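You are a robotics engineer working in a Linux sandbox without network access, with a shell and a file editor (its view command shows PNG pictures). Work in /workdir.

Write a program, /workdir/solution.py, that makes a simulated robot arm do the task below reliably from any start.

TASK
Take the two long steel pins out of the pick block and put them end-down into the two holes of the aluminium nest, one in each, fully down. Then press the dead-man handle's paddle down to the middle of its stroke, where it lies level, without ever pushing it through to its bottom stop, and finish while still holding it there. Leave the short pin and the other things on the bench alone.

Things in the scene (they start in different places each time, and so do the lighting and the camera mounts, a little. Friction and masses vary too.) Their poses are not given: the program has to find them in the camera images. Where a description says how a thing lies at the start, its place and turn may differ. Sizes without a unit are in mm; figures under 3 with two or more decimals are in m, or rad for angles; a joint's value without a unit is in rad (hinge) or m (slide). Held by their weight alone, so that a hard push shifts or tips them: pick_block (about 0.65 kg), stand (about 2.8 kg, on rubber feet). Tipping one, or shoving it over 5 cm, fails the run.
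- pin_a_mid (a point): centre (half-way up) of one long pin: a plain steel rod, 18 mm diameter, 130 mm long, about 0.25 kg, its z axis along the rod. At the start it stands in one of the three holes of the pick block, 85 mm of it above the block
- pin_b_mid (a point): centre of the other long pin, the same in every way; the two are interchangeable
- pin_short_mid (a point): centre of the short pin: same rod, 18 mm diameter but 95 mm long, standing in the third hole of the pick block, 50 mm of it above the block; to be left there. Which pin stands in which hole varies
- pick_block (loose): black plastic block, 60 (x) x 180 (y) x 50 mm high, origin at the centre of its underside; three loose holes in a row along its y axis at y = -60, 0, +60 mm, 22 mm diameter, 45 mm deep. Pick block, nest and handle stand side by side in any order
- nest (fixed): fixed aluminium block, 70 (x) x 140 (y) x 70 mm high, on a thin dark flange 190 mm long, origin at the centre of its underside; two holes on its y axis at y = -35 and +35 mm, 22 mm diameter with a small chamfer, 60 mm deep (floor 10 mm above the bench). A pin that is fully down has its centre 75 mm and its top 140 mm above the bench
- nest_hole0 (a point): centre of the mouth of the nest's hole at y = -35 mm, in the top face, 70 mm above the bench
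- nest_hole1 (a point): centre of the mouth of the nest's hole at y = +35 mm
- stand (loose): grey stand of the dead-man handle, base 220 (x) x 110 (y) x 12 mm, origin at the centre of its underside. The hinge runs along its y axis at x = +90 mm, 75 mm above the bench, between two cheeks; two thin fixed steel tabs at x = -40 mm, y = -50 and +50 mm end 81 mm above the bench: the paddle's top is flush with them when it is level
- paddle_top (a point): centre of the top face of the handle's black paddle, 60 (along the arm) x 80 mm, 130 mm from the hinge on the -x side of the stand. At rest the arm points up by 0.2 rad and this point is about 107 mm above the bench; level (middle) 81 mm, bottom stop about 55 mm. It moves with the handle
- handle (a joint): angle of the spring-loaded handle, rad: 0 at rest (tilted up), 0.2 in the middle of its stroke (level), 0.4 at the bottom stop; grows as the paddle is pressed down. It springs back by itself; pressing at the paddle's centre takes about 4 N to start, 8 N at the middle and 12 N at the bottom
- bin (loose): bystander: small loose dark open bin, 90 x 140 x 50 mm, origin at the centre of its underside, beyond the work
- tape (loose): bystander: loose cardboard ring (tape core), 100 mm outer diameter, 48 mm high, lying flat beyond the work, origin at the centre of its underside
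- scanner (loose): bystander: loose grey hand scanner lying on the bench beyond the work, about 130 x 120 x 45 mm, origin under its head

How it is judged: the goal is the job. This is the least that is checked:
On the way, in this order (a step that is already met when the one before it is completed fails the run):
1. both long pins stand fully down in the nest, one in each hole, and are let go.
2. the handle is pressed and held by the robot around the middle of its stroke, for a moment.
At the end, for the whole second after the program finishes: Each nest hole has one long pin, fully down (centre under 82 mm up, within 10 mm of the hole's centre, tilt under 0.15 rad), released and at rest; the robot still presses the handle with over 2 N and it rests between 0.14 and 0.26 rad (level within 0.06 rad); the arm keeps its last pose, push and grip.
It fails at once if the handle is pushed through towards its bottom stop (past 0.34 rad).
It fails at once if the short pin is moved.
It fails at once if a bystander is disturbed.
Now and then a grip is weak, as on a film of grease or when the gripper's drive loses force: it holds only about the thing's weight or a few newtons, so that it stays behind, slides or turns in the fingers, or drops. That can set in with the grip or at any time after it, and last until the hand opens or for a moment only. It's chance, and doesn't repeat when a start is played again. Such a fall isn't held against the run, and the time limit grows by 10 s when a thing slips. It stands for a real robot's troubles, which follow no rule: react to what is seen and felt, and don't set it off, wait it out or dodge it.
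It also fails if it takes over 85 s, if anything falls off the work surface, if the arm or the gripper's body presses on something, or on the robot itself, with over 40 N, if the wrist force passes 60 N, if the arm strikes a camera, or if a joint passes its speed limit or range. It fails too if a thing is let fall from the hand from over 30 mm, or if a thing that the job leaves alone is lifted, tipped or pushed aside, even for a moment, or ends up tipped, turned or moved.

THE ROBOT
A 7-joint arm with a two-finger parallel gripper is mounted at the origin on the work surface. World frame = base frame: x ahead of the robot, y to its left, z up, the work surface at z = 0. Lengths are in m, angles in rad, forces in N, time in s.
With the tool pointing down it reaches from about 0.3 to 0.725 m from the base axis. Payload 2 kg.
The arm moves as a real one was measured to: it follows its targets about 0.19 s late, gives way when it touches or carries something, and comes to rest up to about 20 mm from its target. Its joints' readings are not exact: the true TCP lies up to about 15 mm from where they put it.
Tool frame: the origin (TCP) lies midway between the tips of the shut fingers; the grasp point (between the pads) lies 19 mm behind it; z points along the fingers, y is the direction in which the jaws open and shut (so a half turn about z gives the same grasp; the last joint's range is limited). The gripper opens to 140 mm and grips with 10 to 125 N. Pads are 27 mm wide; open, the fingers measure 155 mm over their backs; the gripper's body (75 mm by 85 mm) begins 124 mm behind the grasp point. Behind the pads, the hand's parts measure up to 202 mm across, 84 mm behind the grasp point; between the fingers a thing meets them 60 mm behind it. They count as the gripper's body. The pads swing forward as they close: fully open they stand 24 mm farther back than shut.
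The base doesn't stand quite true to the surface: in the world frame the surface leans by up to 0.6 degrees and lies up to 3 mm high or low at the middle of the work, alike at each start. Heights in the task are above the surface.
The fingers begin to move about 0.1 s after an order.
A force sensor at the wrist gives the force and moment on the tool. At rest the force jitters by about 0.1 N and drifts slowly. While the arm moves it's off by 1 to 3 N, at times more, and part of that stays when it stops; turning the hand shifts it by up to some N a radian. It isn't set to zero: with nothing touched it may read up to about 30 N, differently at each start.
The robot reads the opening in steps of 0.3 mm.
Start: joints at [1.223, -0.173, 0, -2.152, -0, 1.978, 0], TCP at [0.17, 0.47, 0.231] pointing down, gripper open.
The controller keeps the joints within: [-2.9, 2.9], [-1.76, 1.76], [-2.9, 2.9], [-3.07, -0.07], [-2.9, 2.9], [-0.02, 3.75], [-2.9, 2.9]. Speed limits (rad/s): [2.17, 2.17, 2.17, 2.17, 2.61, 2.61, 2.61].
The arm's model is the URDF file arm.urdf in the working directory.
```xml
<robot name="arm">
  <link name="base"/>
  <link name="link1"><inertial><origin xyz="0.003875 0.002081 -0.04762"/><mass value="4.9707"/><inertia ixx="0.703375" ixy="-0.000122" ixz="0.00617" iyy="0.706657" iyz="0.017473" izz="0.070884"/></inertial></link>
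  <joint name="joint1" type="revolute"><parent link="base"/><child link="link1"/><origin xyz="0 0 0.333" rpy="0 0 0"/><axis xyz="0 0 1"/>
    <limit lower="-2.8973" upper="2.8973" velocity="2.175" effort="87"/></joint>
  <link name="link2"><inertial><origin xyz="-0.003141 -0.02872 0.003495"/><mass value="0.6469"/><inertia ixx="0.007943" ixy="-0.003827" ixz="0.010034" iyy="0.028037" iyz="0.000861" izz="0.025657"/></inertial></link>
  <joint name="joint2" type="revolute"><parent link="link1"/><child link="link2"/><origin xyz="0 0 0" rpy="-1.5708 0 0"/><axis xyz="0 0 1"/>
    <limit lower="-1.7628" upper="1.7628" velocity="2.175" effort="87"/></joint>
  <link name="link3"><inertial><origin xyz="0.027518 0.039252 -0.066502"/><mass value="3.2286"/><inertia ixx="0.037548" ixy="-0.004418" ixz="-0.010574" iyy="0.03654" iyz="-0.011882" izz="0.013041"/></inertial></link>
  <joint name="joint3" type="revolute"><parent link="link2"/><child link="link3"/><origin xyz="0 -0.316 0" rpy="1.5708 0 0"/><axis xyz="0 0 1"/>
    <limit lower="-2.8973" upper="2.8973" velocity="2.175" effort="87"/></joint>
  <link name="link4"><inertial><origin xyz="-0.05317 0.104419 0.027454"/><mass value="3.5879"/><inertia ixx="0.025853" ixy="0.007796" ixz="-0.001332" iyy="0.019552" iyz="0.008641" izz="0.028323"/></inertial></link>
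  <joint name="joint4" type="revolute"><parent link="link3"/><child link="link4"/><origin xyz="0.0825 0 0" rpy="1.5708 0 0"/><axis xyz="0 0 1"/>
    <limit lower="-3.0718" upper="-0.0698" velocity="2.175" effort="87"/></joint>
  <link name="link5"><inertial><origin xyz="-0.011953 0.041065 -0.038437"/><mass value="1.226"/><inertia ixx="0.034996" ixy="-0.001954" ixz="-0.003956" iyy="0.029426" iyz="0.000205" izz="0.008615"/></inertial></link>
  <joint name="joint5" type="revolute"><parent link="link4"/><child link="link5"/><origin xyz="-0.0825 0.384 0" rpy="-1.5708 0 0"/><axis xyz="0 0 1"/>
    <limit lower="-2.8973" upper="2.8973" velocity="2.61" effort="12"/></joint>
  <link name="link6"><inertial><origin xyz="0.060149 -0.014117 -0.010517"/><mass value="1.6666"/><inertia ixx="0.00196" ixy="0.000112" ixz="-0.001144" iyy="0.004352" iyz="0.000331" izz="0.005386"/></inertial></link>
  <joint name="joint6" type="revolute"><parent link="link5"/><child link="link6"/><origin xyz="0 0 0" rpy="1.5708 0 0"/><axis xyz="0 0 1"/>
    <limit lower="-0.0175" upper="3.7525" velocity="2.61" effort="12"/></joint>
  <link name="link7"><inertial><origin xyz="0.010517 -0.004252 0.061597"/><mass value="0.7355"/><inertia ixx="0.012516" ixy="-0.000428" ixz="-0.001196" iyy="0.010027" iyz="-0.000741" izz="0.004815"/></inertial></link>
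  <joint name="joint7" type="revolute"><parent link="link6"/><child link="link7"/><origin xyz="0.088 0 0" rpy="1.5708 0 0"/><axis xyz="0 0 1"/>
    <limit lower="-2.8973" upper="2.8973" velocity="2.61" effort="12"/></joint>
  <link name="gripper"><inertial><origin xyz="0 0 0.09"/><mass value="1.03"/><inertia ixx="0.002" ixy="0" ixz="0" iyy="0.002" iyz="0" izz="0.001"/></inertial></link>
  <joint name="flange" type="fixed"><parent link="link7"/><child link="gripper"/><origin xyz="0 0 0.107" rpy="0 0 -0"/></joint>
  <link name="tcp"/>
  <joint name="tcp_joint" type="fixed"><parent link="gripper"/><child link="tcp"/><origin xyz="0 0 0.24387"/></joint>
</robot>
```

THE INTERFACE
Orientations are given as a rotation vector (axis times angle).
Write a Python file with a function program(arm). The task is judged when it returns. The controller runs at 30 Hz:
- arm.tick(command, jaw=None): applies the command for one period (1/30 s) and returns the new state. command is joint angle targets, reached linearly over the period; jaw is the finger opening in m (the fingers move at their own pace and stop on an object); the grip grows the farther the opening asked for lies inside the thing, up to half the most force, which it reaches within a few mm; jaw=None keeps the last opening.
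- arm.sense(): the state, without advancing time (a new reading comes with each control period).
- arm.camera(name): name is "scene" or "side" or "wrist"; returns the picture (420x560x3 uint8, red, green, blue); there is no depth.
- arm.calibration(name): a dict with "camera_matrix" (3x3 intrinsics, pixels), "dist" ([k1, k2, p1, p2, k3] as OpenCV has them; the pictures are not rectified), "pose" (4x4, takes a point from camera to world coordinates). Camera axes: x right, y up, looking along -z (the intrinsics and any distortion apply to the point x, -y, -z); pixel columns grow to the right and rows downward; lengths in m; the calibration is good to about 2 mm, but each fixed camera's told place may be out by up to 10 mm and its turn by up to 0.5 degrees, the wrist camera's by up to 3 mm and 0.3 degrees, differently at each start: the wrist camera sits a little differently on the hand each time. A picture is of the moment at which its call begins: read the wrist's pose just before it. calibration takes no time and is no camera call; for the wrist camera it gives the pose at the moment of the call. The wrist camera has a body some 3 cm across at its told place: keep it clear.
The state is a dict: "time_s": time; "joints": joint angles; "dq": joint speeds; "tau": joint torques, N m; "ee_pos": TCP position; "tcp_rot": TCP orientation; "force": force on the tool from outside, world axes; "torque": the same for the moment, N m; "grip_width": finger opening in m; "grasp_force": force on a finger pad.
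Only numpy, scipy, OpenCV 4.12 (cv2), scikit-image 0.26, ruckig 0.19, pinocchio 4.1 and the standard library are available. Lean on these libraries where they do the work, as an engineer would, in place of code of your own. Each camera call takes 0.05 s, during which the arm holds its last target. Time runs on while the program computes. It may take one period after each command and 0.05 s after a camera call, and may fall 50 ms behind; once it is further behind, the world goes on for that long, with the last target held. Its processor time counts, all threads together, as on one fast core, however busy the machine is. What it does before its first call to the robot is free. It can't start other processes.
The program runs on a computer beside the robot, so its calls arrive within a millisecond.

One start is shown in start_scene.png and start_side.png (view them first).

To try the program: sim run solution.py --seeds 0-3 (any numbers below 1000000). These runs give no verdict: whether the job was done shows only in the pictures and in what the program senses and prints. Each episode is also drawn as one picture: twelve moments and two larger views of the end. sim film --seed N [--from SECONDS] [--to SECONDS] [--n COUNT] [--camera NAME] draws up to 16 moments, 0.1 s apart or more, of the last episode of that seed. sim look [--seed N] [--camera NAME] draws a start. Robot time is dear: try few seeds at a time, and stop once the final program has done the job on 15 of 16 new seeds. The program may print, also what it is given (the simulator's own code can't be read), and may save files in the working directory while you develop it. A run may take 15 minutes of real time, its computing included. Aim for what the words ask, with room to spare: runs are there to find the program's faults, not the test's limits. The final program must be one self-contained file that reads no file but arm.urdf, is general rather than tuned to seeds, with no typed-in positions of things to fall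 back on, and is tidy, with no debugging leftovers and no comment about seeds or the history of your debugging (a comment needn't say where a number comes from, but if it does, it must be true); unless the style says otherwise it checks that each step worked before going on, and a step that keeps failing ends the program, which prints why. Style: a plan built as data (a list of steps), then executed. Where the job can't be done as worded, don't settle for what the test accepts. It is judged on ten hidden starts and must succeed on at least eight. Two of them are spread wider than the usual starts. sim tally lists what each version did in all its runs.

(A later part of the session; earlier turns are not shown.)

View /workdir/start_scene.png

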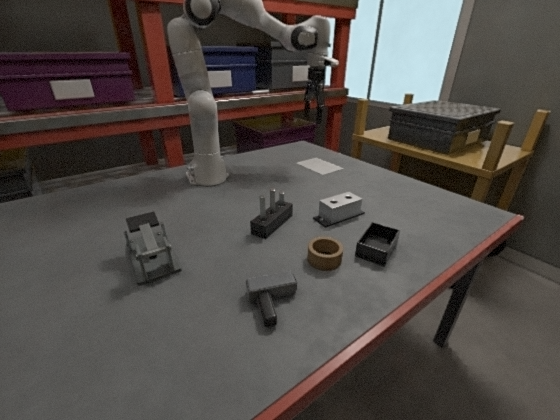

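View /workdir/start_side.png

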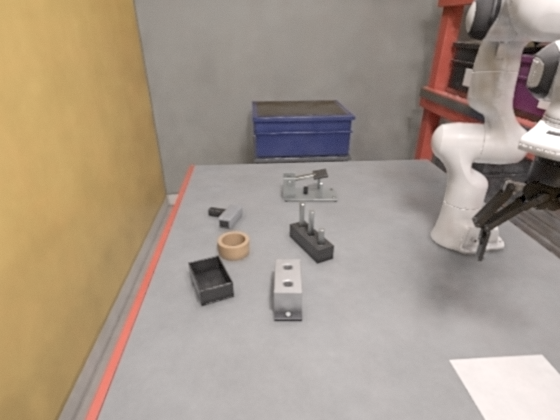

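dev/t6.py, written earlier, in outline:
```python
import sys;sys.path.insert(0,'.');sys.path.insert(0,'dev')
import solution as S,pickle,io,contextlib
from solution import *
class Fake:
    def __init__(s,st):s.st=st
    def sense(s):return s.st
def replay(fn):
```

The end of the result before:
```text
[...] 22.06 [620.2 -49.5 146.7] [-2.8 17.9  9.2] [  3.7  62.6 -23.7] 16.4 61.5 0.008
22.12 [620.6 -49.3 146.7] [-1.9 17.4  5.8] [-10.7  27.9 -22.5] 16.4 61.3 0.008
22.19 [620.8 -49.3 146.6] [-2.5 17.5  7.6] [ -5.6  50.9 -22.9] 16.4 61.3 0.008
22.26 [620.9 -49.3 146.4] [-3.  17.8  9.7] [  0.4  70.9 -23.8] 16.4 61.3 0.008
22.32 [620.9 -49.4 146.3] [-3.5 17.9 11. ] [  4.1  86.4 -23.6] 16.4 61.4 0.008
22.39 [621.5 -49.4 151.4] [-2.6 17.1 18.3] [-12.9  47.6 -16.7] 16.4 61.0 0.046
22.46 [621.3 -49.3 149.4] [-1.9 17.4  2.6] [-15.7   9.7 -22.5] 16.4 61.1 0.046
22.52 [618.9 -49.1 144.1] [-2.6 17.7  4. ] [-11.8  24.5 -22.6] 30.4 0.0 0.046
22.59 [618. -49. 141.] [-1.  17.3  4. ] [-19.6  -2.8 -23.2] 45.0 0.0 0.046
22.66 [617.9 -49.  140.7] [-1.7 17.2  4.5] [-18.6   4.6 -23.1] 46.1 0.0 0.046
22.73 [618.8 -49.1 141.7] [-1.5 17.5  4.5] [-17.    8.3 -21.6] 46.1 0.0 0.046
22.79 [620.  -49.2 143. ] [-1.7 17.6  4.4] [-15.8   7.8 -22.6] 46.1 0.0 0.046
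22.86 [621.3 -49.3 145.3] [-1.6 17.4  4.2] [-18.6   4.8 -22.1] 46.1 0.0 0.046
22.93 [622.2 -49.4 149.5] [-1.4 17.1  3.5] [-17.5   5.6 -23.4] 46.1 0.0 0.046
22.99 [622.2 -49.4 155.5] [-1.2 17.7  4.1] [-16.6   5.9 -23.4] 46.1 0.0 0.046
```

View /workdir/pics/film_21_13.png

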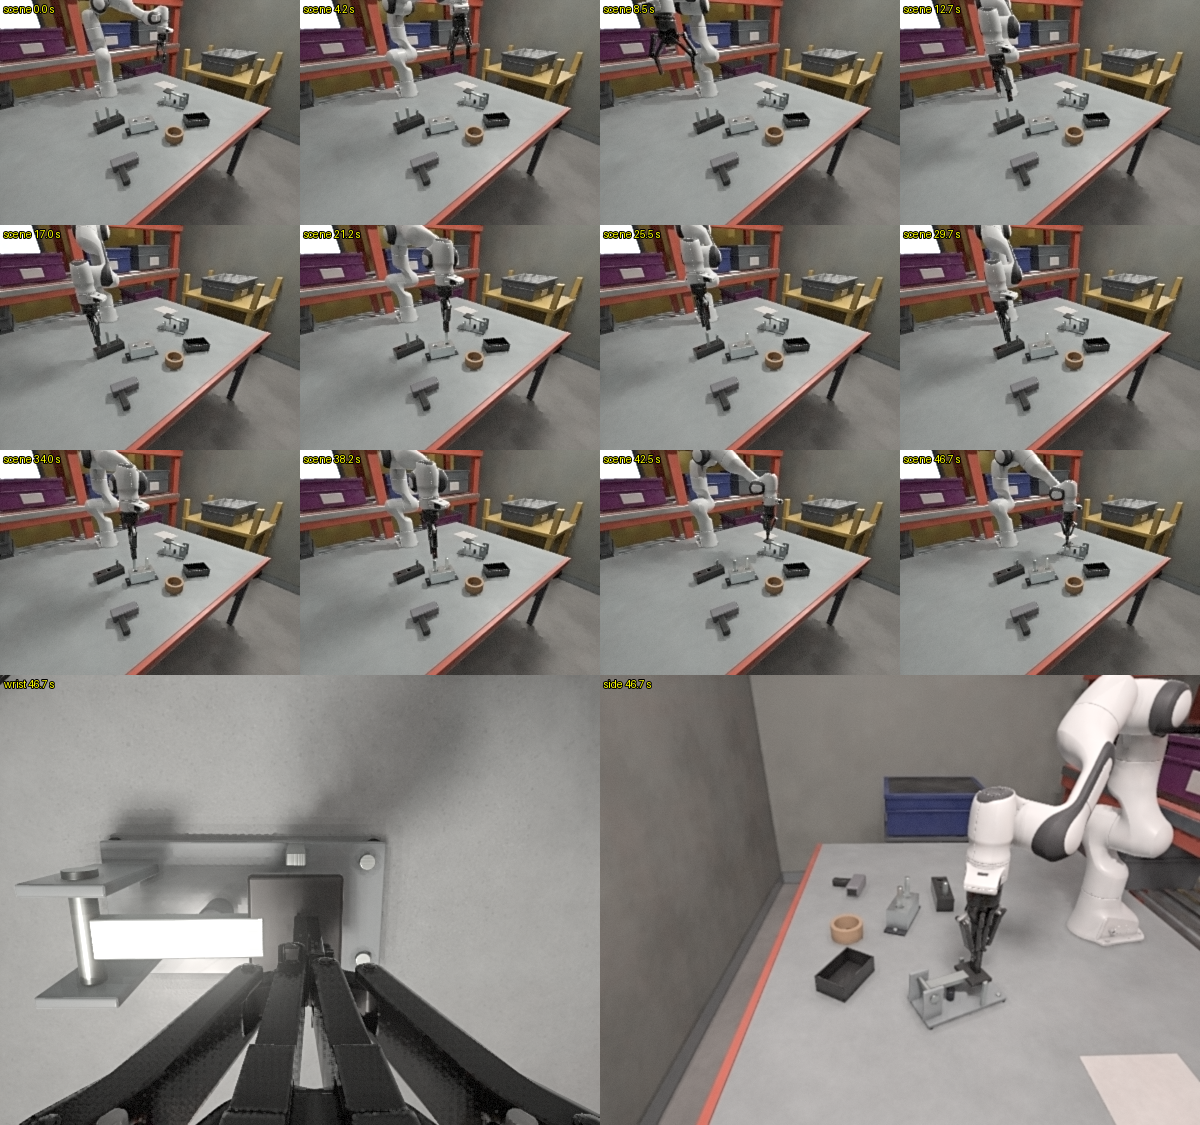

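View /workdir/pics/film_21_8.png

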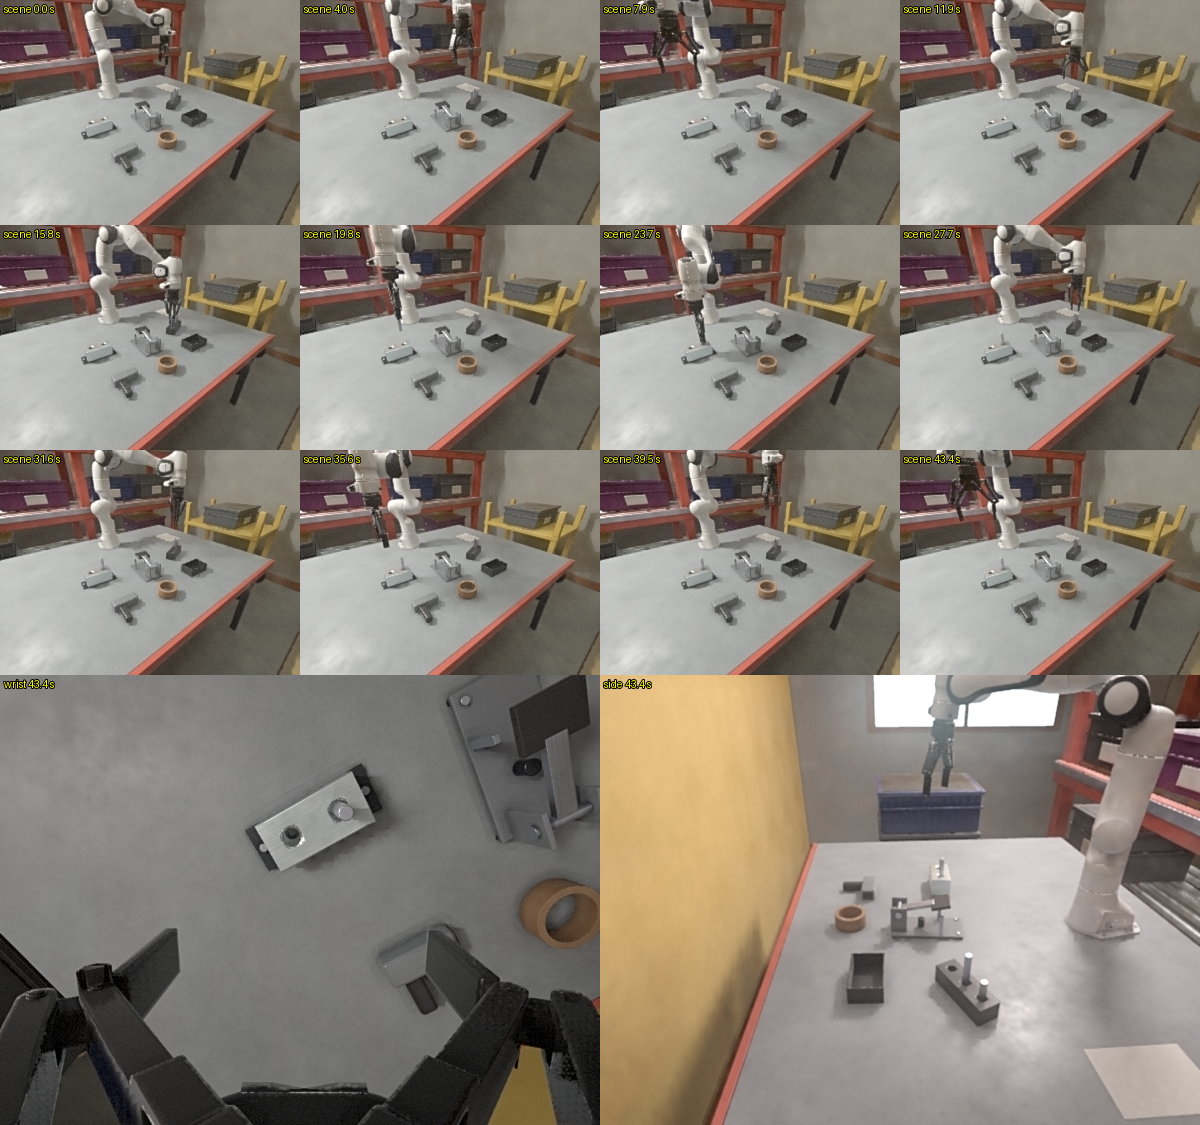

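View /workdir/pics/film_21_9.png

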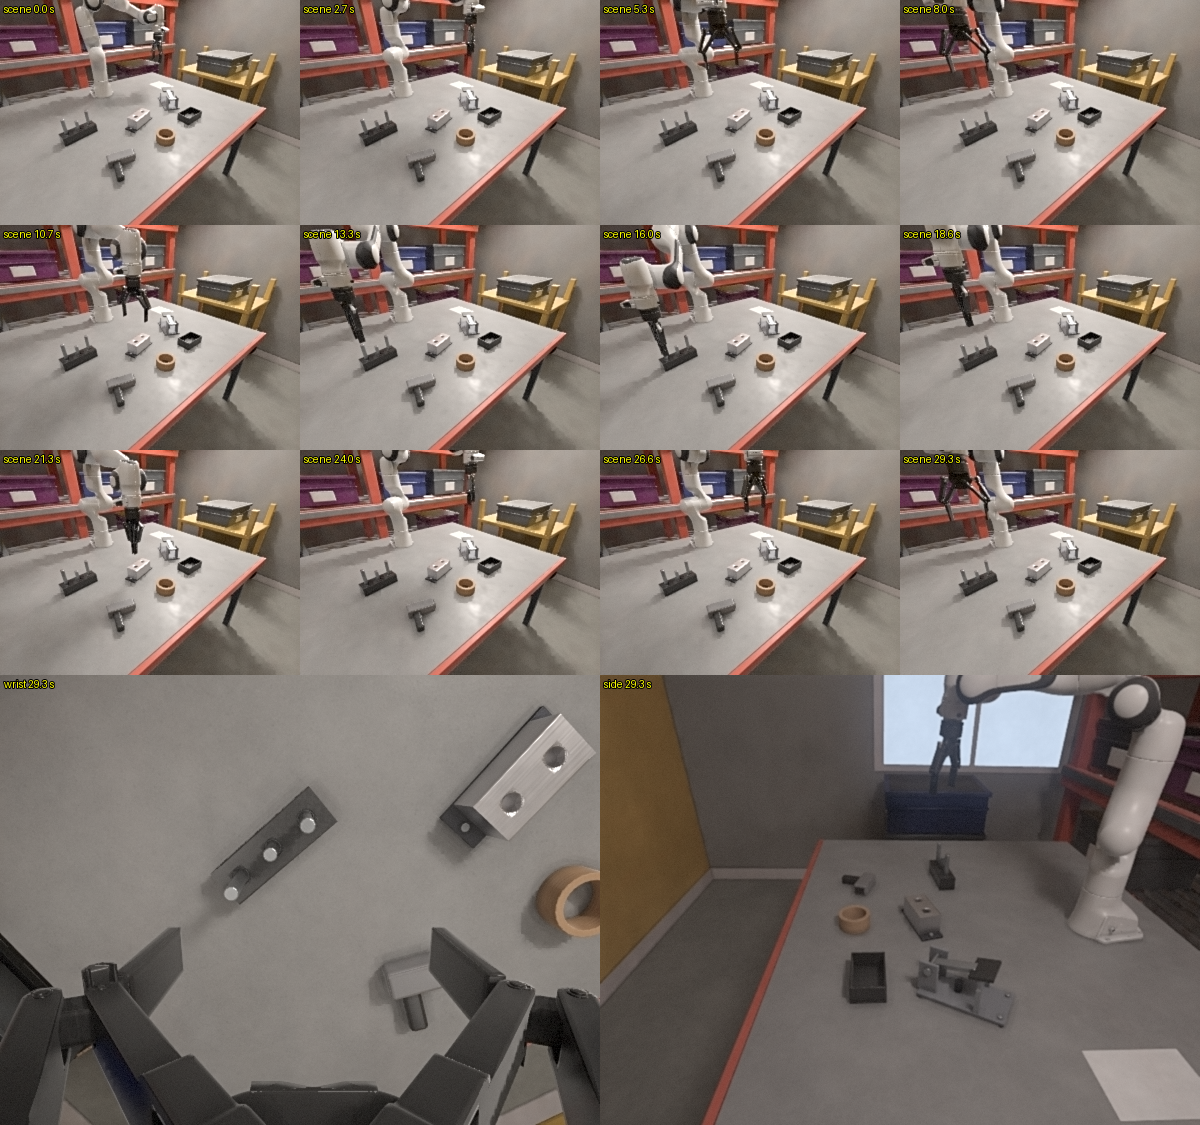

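```bash
cd /workdir; cat > dev/t7.py <<'E'
import sys;sys.path.insert(0,'.');sys.path.insert(0,'dev')
from t6 import *
import glob
ims=[]
for fn in ['r2_1.829','r2_3.994','r2_2.107','r2_2.501','r2_5.900','r2_3.004']:
    job,V,sh,log=replay(f'data/{fn}.pkl');m=job.map;V=[m.correct(v) for v in V];print(fn,m.x[:16]*1e3)
    for i,y in ((11,-.035),(17,.035)):
        v=V[i];nest=m.frame_of('nest');x,q=fit([v],NEST,lambda x:nest@flat(*x),(.002,.002,.005),(5,3,2));nest=nest@flat(*x)
        k=6;im=cv2.resize(sh[i][3][...,::-1],None,fx=k,fy=k,interpolation=cv2.INTER_CUBIC)
        def dr(P,c):
            for p in v.project(P):cv2.circle(im,tuple(int(a) for a in (p+.5)*k),1,c,-1)
        dr(apply(nest,NEST.edges[:,:3]),(0,255,0))
        dr(apply(v.hand,circle(0,.072,.009,40)[:,:3]),(0,0,255));dr(apply(v.hand,circle(0,-.058,.0082,40)[:,:3]),(0,0,255))
        ims.append(im[180*k:310*k,255*k:302*k])
cv2.imwrite('a.png',np.vstack([np.hstack(ims[:6]),np.hstack(ims[6:])]))
E
python dev/t7.py; grep -A1 -E "in hand|depth" r2.txt | grep -vE "^--" | cut -c1-70 | head -120
```

View /workdir/a.png

```text
r2_1.829 [  0.37  -1.54   0.68 -10.96   8.12  -6.33  -0.72  -0.98  -0.13   1.97  -2.62   0.64  -1.8   -1.18  -9.4    0.99]
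r2_3.994 [  0.69   1.23  -2.09 -11.26   9.79 -11.56  -1.35  -0.38  -0.74   2.66  -1.72   2.68   0.11  -1.93  -2.57  -9.54]
r2_2.107 [  0.26   0.88  -0.29  -8.99  10.33 -12.44  -2.62   1.22   0.37   1.39   0.65   1.81   0.06  -0.62  -7.96  -6.67]
r2_2.501 [  0.73   1.56   1.5   -6.81  12.44 -10.82  -3.56   2.46  -0.99  -1.14  -1.82   2.71  -1.07  -0.93 -10.67  -4.16]
r2_5.900 [ -2.14   2.7    2.69  -8.86   8.07 -10.05  -2.82  -0.31  -1.83  -0.8   -1.05   0.3   -2.21  -1.86 -10.25  -9.32]
r2_3.004 [ -0.3    2.39   0.1   -6.52  13.25 -10.11  -6.41   0.68   0.67   2.79  -1.     2.57  -1.76  -1.33  -8.42  -6.85]
      in hand before [  0.414   0.375 -57.403] [-4.289 10.237  1.287]
      pin top [-0.2  1.1  0.6] 0.69
      in hand [  1.336  -0.202 -57.889] [-4.389 10.272  3.181] 0.01640
      pin top [-0.2  0.1 -0.4] 0.68
      depth False [-0.494 -0.416 60.503] [-1.121 -0.39   5.357]
      pin top [-1.8  0.1 -0. ] 0.75
      in hand before [  0.833  -0.095 -58.015] [-4.245 10.295  1.559]
      pin top [0.2 0.4 0.2] 0.65
      in hand [  1.259   0.168 -58.429] [-4.076 10.324  1.089] 0.01640
      pin top [-0.3  0.3 -0. ] 0.72
      depth False [-0.265 -0.339 60.909] [-0.867 -0.324  5.406]
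      pin top [-1.4  0.3 -0.1] 0.81
      in hand before [ -0.287   0.196 -57.084] [-0.361 -8.193  0.873]
      pin top [ 0.5 -0.4  0.1] 0.79
      in hand [ -0.069  -0.431 -57.14 ] [-0.497 -8.401  2.297] 0.01640
      pin top [-0.1 -0.   0. ] 0.79
      depth False [-0.825 -0.077 60.348] [-1.186  0.116  5.706]
      pin top [-0.9 -1.2  0.1] 0.66
      in hand before [ -0.544   0.189 -57.711] [-0.293 -8.343  0.865]
      pin top [ 0.2 -0.1  0.1] 0.75
      in hand [ -0.514  -0.238 -58.095] [-0.57  -8.095  1.181] 0.01640
      pin top [-0.  0. -0.] 0.76
      depth True [-0.512 -0.229 60.154] [-1.418  0.02   6.162]
      pin top [-1.2 -1.   0.1] 0.77
      in hand before [ -0.751   0.18  -57.636] [1.073 5.903 6.273]
      pin top [ 0.3 -1.1  0.2] 0.77
      in hand [  0.397   0.439 -57.774] [0.969 5.886 6.847] 0.016403 6
      pin top [-1.   0.1  0.2] 0.77
      depth True [-0.645  0.338 59.191] [-1.119  0.357  6.116]
      pin top [ 1.  -0.1 -0.1] 0.94
      in hand before [  0.575   0.442 -57.906] [1.159 5.752 6.344]
      pin top [-0.4  0.5 -0.2] 0.74
      in hand [ -0.047   0.603 -57.746] [0.842 5.658 6.148] 0.01745 13
      pin top [ 0.5 -0.2  0.2] 0.44
      in hand before [ -0.008   0.611 -57.531] [-6.976 -2.612 -5.663]
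      pin top [ 0.3 -0.1 -0. ] 0.84
      in hand [  0.056   0.268 -57.535] [-7.019 -2.502 -5.484] 0.01745
      pin top [ 0.3 -2.   0.1] 0.19
      in hand before [ -0.213  -0.159 -57.169] [ 4.505 12.729  7.532]
      pin top [-0.1 -0.1 -0.4] 0.72
      in hand [ -0.104   0.143 -56.596] [ 4.721 12.529  8.758] 0.01640
      pin top [0.1 0.2 0.2] 0.75
      depth True [-0.065  0.065 60.566] [-1.193 -0.16   7.021]
      pin top [ 0.4 -1.6  0.1] 0.94
      in hand before [ -0.611  -0.273 -57.894] [ 4.528 12.595  7.592]
      pin top [-0.4  0.1 -0.2] 0.72
      in hand [ -0.549   0.315 -57.594] [ 4.396 12.611  8.037] 0.01640
      pin top [ 0.2  0.2 -0.1] 0.71
      depth True [-0.063 -0.229 59.791] [-2.019  0.096  8.188]
      pin top [ 0.3 -2.   0.2] 0.97
      in hand before [ -0.287  -0.262 -57.599] [-6.149  3.626 -4.373]
      pin top [ 0.2 -0.1  0.1] 0.69
      in hand [ -0.367  -0.192 -57.589] [-6.018  3.511 -2.686] 0.01640
      pin top [ 1.1  0.5 -0.3] 0.76
      depth False [-1.492  0.386 60.186] [-0.916  0.358  5.775]
      pin top [-0.6 -0.6  0. ] 0.84
      in hand before [ -0.905  -0.053 -58.097] [-6.193  3.72  -4.296]
      pin top [-0.2  0.   0.2] 0.74
      in hand [ -0.635  -0.252 -58.44 ] [-6.283  3.74  -4.403] 0.01640
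      pin top [-0.1  0.  -0.3] 0.85
      depth True [-0.021 -0.027 59.913] [-1.707  1.036  6.505]
      pin top [-2.1 -0.6  0. ] 0.96
      in hand before [ -0.487  -0.064 -57.328] [ 2.808  9.673 -2.293]
      pin top [ 0.3 -0.1 -0.1] 0.81
      in hand [ -0.429   0.106 -57.144] [ 2.606  9.855 -0.356] 0.01640
      pin top [-0.2  0.1 -0.1] 0.84
      depth True [ 0.004  0.024 59.939] [-2.144  0.226  8.768]
      pin top [-1.9 -0.5  0. ] 0.82
      in hand before [ -0.456  -0.418 -57.976] [ 3.054  9.671 -2.17 ]
      pin top [ 0.1 -0.1  0.1] 0.88
      in hand [ -0.657  -0.052 -58.356] [ 2.887  9.617 -2.767] 0.01640
      pin top [-0.1 -0.  -0.1] 0.91
      depth True [-1.245  0.125 59.433] [-1.172  0.094  6.177]
      pin top [0.1 0.1 0.1] 0.86
      in hand before [  1.239   0.802 -57.804] [-1.78  16.792  4.934]
      pin top [-1.1  0.   0.1] 0.75
      in hand [  1.408  -0.587 -57.775] [-1.77  16.875  5.355] 0.01640
      pin top [-0.3  0.1  0.1] 0.72
      depth True [-0.221  0.174 -0.322] [-1.13   0.374  6.011]
      pin top [ 0.3 -1.5  0.2] 0.75
      in hand before [  1.07    0.465 -57.657] [-1.661 16.684  5.036]
      pin top [ 0.3 -0.2 -0. ] 0.66
      in hand [  0.85    0.707 -57.518] [-1.794 16.414  6.285] 0.01640
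      pin top [-0.1 -0.1  0.3] 0.75
      depth True [-0.674 -0.056 58.824] [-1.213  0.321  6.283]
      pin top [2.1 0.  0.1] 0.91
```

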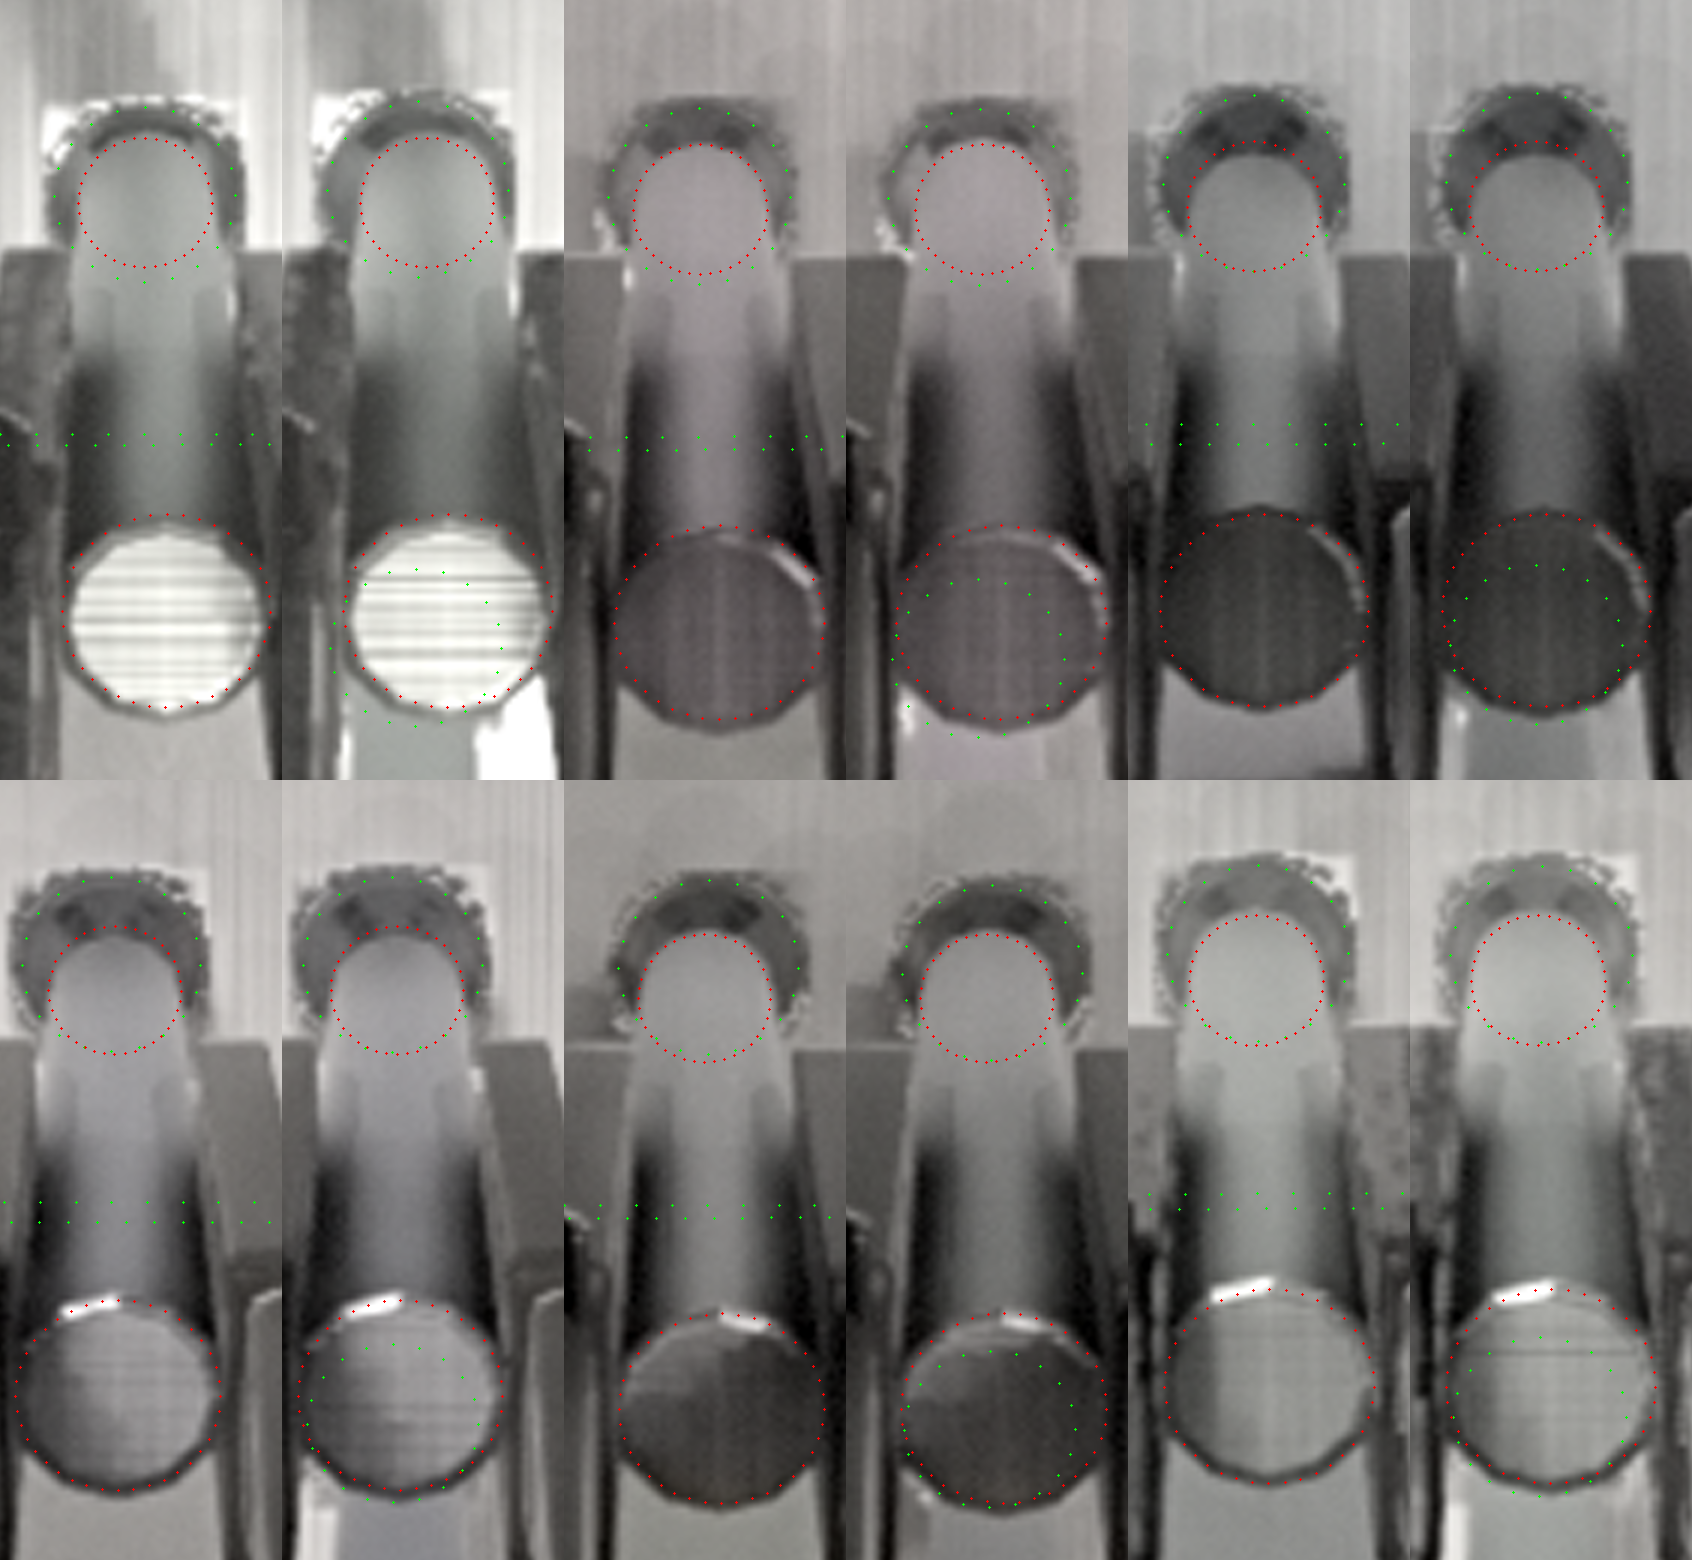

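```bash
cd /workdir; cat > dev/t8.py <<'E'
import sys;sys.path.insert(0,'.');sys.path.insert(0,'dev')
from t6 import *
import glob
for fn in sorted(glob.glob('data/r[12]_*.pkl')):
    job,V,sh,log=replay(fn);m=job.map;V=[m.correct(v) for v in V];print(fn)
    g=np.array([s['grasp_force'] for c,s,j in log]);t=np.array([s['time_s'] for c,s,j in log]);jw=np.array([j for c,s,j in log])
    idx=np.where((jw==.008)&(np.roll(jw,15)==.008)&(g<55))[0];print('  weak ticks',len(idx),t[idx[:1]])
    if len(V)!=22:continue
    for i,i0 in ((11,9),(17,15)):
        v=V[i];row=[]
        top=apply(m.frame_of('block'),(0,job.long_pins[i>11],.135));x,_=fit([V[i0-1]],PIN_END,lambda x:frame(top+x),(.002,.002,.0005),(6,4,2,2),False)
        pred=apply(np.linalg.inv(V[i0-1].hand),top+x-.13*m.bench()[:3,2])
        for r in (.0082,.0086,.009):
            e=circle(0,0,r,48);e=e[e[:,0]<.002]
            x,q=fit([v],Shape([e]),lambda x:v.hand@frame((x[0]+pred[0],x[1],pred[2])),(.002,.001),(4,3,2),False);row.append((round(q,2),*(x*1e3).round(1).tolist()))
        print('  pred',pred*1e3,row)
    Bi=np.linalg.inv(m.bench());P=[(apply(Bi,job.robot.forward(s['joints']+m.x[:7])[:3,3])[2]*1e3,s['force'][2]) for c,s,j in log if s['time_s']>sh[20][1]['time_s']]
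    P=np.array(P);P[:,1]-=P[0,1];print('  ',' '.join('%.1f:%.1f'%tuple(p) for p in P[8:50:2]))
E
python dev/t8.py
```

```text
data/r1_1.154.pkl
  weak ticks 0 []
  pred [ 0.69 -1.31 72.51] [(0.93, -0.5, 0.1), (0.96, 0.0, 0.0), (1.0, 0.5, 0.0)]
  pred [ 0.79 -1.74 72.48] [(0.89, -0.1, 0.2), (1.0, 0.4, 0.1), (1.0, 0.9, 0.1)]
   116.9:0.4 114.7:0.5 112.4:0.4 110.4:3.8 109.9:4.2 109.9:4.8 109.5:5.0 108.5:5.3 106.7:5.4 104.3:5.6 101.8:5.9 99.5:6.3 97.3:6.5 95.5:6.9 93.8:7.1 92.2:7.2 90.5:7.4 88.7:7.6 87.2:7.4 86.9:7.5 86.8:8.1
data/r1_3.895.pkl
  weak ticks 0 []
  pred [ 0.74 -2.11 72.34] [(0.93, -0.8, 0.2), (0.96, -0.4, 0.2), (1.0, 0.2, 0.2)]
  pred [ 1.34 -1.84 72.46] [(0.93, -0.6, 0.1), (0.96, -0.1, 0.1), (1.0, 0.4, 0.1)]
   116.6:0.0 114.2:-0.1 112.0:2.2 110.9:4.0 110.9:4.4 110.7:4.9 109.9:5.2 108.4:5.3 106.3:5.4 103.8:5.8 101.5:5.8 99.4:6.3 97.5:6.7 95.5:7.0 93.7:7.1 91.9:7.3 90.1:7.3 88.4:7.7 87.0:7.0 86.6:7.3 86.6:7.7
data/r2_0.134.pkl
  weak ticks 158 [29.61]
  pred [-0.03  0.1  72.24] [(0.96, 0.1, 0.2), (0.96, 0.5, 0.2), (1.0, 1.0, 0.3)]
  pred [ 1.54  0.35 72.38] [(0.36, 0.5, 0.3), (0.37, -0.0, 0.0), (0.38, 0.3, 0.1)]
   341.0:0.3 340.9:0.1 340.6:0.8 340.5:0.8 340.4:0.5 340.4:0.4 340.5:-0.3 340.2:0.2 340.1:0.3 340.3:0.5 340.5:0.1 340.6:-0.4 340.6:0.4 340.5:-0.1 340.5:0.3 340.5:0.3 340.4:0.2 340.3:0.1
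data/r2_1.829.pkl
  weak ticks 0 []
  pred [ 0.06  0.68 72.25] [(0.72, -1.6, -0.4), (0.86, -1.2, -0.3), (0.98, -0.7, -0.1)]
  pred [-0.25  0.22 72.47] [(0.89, -1.5, -0.3), (1.0, -1.0, -0.2), (1.0, -0.6, -0.2)]
   116.4:0.3 114.1:0.2 111.9:3.4 110.9:4.0 110.8:4.4 110.5:4.8 109.3:5.5 106.4:6.0 102.0:6.0 97.4:6.2 93.7:6.1 90.9:6.7 89.0:6.9 87.4:7.0 86.1:7.3 84.9:7.7 83.6:8.3 82.1:9.0 80.4:8.1 79.5:8.5 79.2:8.9
data/r2_2.107.pkl
  weak ticks 0 []
  pred [ 1.19  0.05 72.51] [(0.96, -0.3, 0.0), (1.0, 0.2, -0.0), (1.0, 0.7, -0.0)]
  pred [ 1.21 -1.38 72.25] [(0.89, -0.3, 0.0), (1.0, 0.2, -0.1), (1.0, 0.6, -0.0)]
   116.0:0.2 113.8:0.8 111.7:0.4 110.1:3.5 109.9:4.0 109.7:4.2 108.9:5.3 106.4:5.6 102.2:5.6 97.7:6.0 94.0:6.5 91.1:6.4 89.1:6.7 87.6:7.1 86.3:7.4 85.0:7.6 83.5:8.0 81.8:8.6 80.3:8.0 79.6:8.2 79.5:8.5
data/r2_2.501.pkl
  weak ticks 0 []
  pred [ 0.91 -0.85 72.38] [(0.93, -0.3, 0.0), (1.0, 0.2, -0.0), (1.0, 0.7, 0.0)]
  pred [ 0.52 -1.18 71.86] [(0.89, -0.1, -0.0), (1.0, 0.3, -0.0), (1.0, 0.8, 0.0)]
   117.1:0.3 114.9:0.4 112.5:3.5 111.5:4.1 111.4:4.6 111.1:4.8 110.1:5.8 107.3:6.4 103.0:6.2 98.6:6.4 94.8:6.8 91.9:6.7 89.9:7.1 88.4:7.4 87.1:7.6 85.7:8.1 84.3:8.5 82.7:8.9 81.2:8.2 80.4:8.7 80.2:8.8
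data/r2_3.004.pkl
  weak ticks 0 []
  pred [-1.49  0.77 72.76] [(0.93, -0.3, 0.1), (0.96, 0.2, 0.1), (1.0, 0.8, 0.1)]
  pred [-1.41  0.46 72.33] [(0.93, -0.3, 0.3), (0.96, 0.2, 0.3), (1.0, 0.7, 0.2)]
   116.8:-0.2 114.4:-0.3 112.1:2.9 111.0:3.9 110.9:4.3 110.5:4.8 109.3:5.2 106.5:5.4 102.2:5.7 97.9:5.2 94.4:5.9 91.7:6.4 89.6:6.7 87.9:6.9 86.4:7.2 84.9:7.5 83.5:7.4 82.1:7.9 80.6:7.9 80.0:8.3 79.8:8.5
data/r2_3.949.pkl
  weak ticks 164 [15.93]
data/r2_3.994.pkl
  weak ticks 0 []
  pred [ 0.38  1.59 72.52] [(0.89, -1.2, -0.1), (1.0, -0.7, -0.1), (1.0, -0.2, -0.1)]
  pred [ 0.9   1.1  72.64] [(0.8, -2.3, -0.3), (0.78, -1.9, -0.1), (0.81, -1.5, 0.1)]
   116.6:0.0 114.2:-0.3 111.9:-0.4 110.0:3.3 109.6:3.8 109.5:4.4 108.8:5.2 106.3:5.3 102.2:5.6 97.9:5.3 94.3:6.0 91.5:6.3 89.3:6.9 87.6:6.7 86.1:7.2 84.6:7.4 83.3:7.6 81.7:7.8 80.2:7.5 79.5:8.1 79.4:8.1
data/r2_5.900.pkl
  weak ticks 0 []
  pred [-0.88  1.39 72.85] [(0.93, -0.4, -0.3), (1.0, 0.0, -0.3), (1.0, 0.5, -0.3)]
  pred [-1.33  1.56 72.43] [(0.89, -0.1, -0.2), (0.93, 0.3, -0.2), (1.0, 0.8, -0.2)]
   116.5:0.2 114.2:0.3 111.9:0.0 110.5:3.9 110.3:4.3 110.0:4.6 109.0:5.4 106.3:5.7 102.1:5.3 97.9:5.0 94.5:6.0 91.8:6.6 89.8:7.1 88.0:7.2 86.4:7.4 84.8:7.5 83.2:7.9 81.8:8.5 80.4:7.9 79.8:8.4 79.7:8.6
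```

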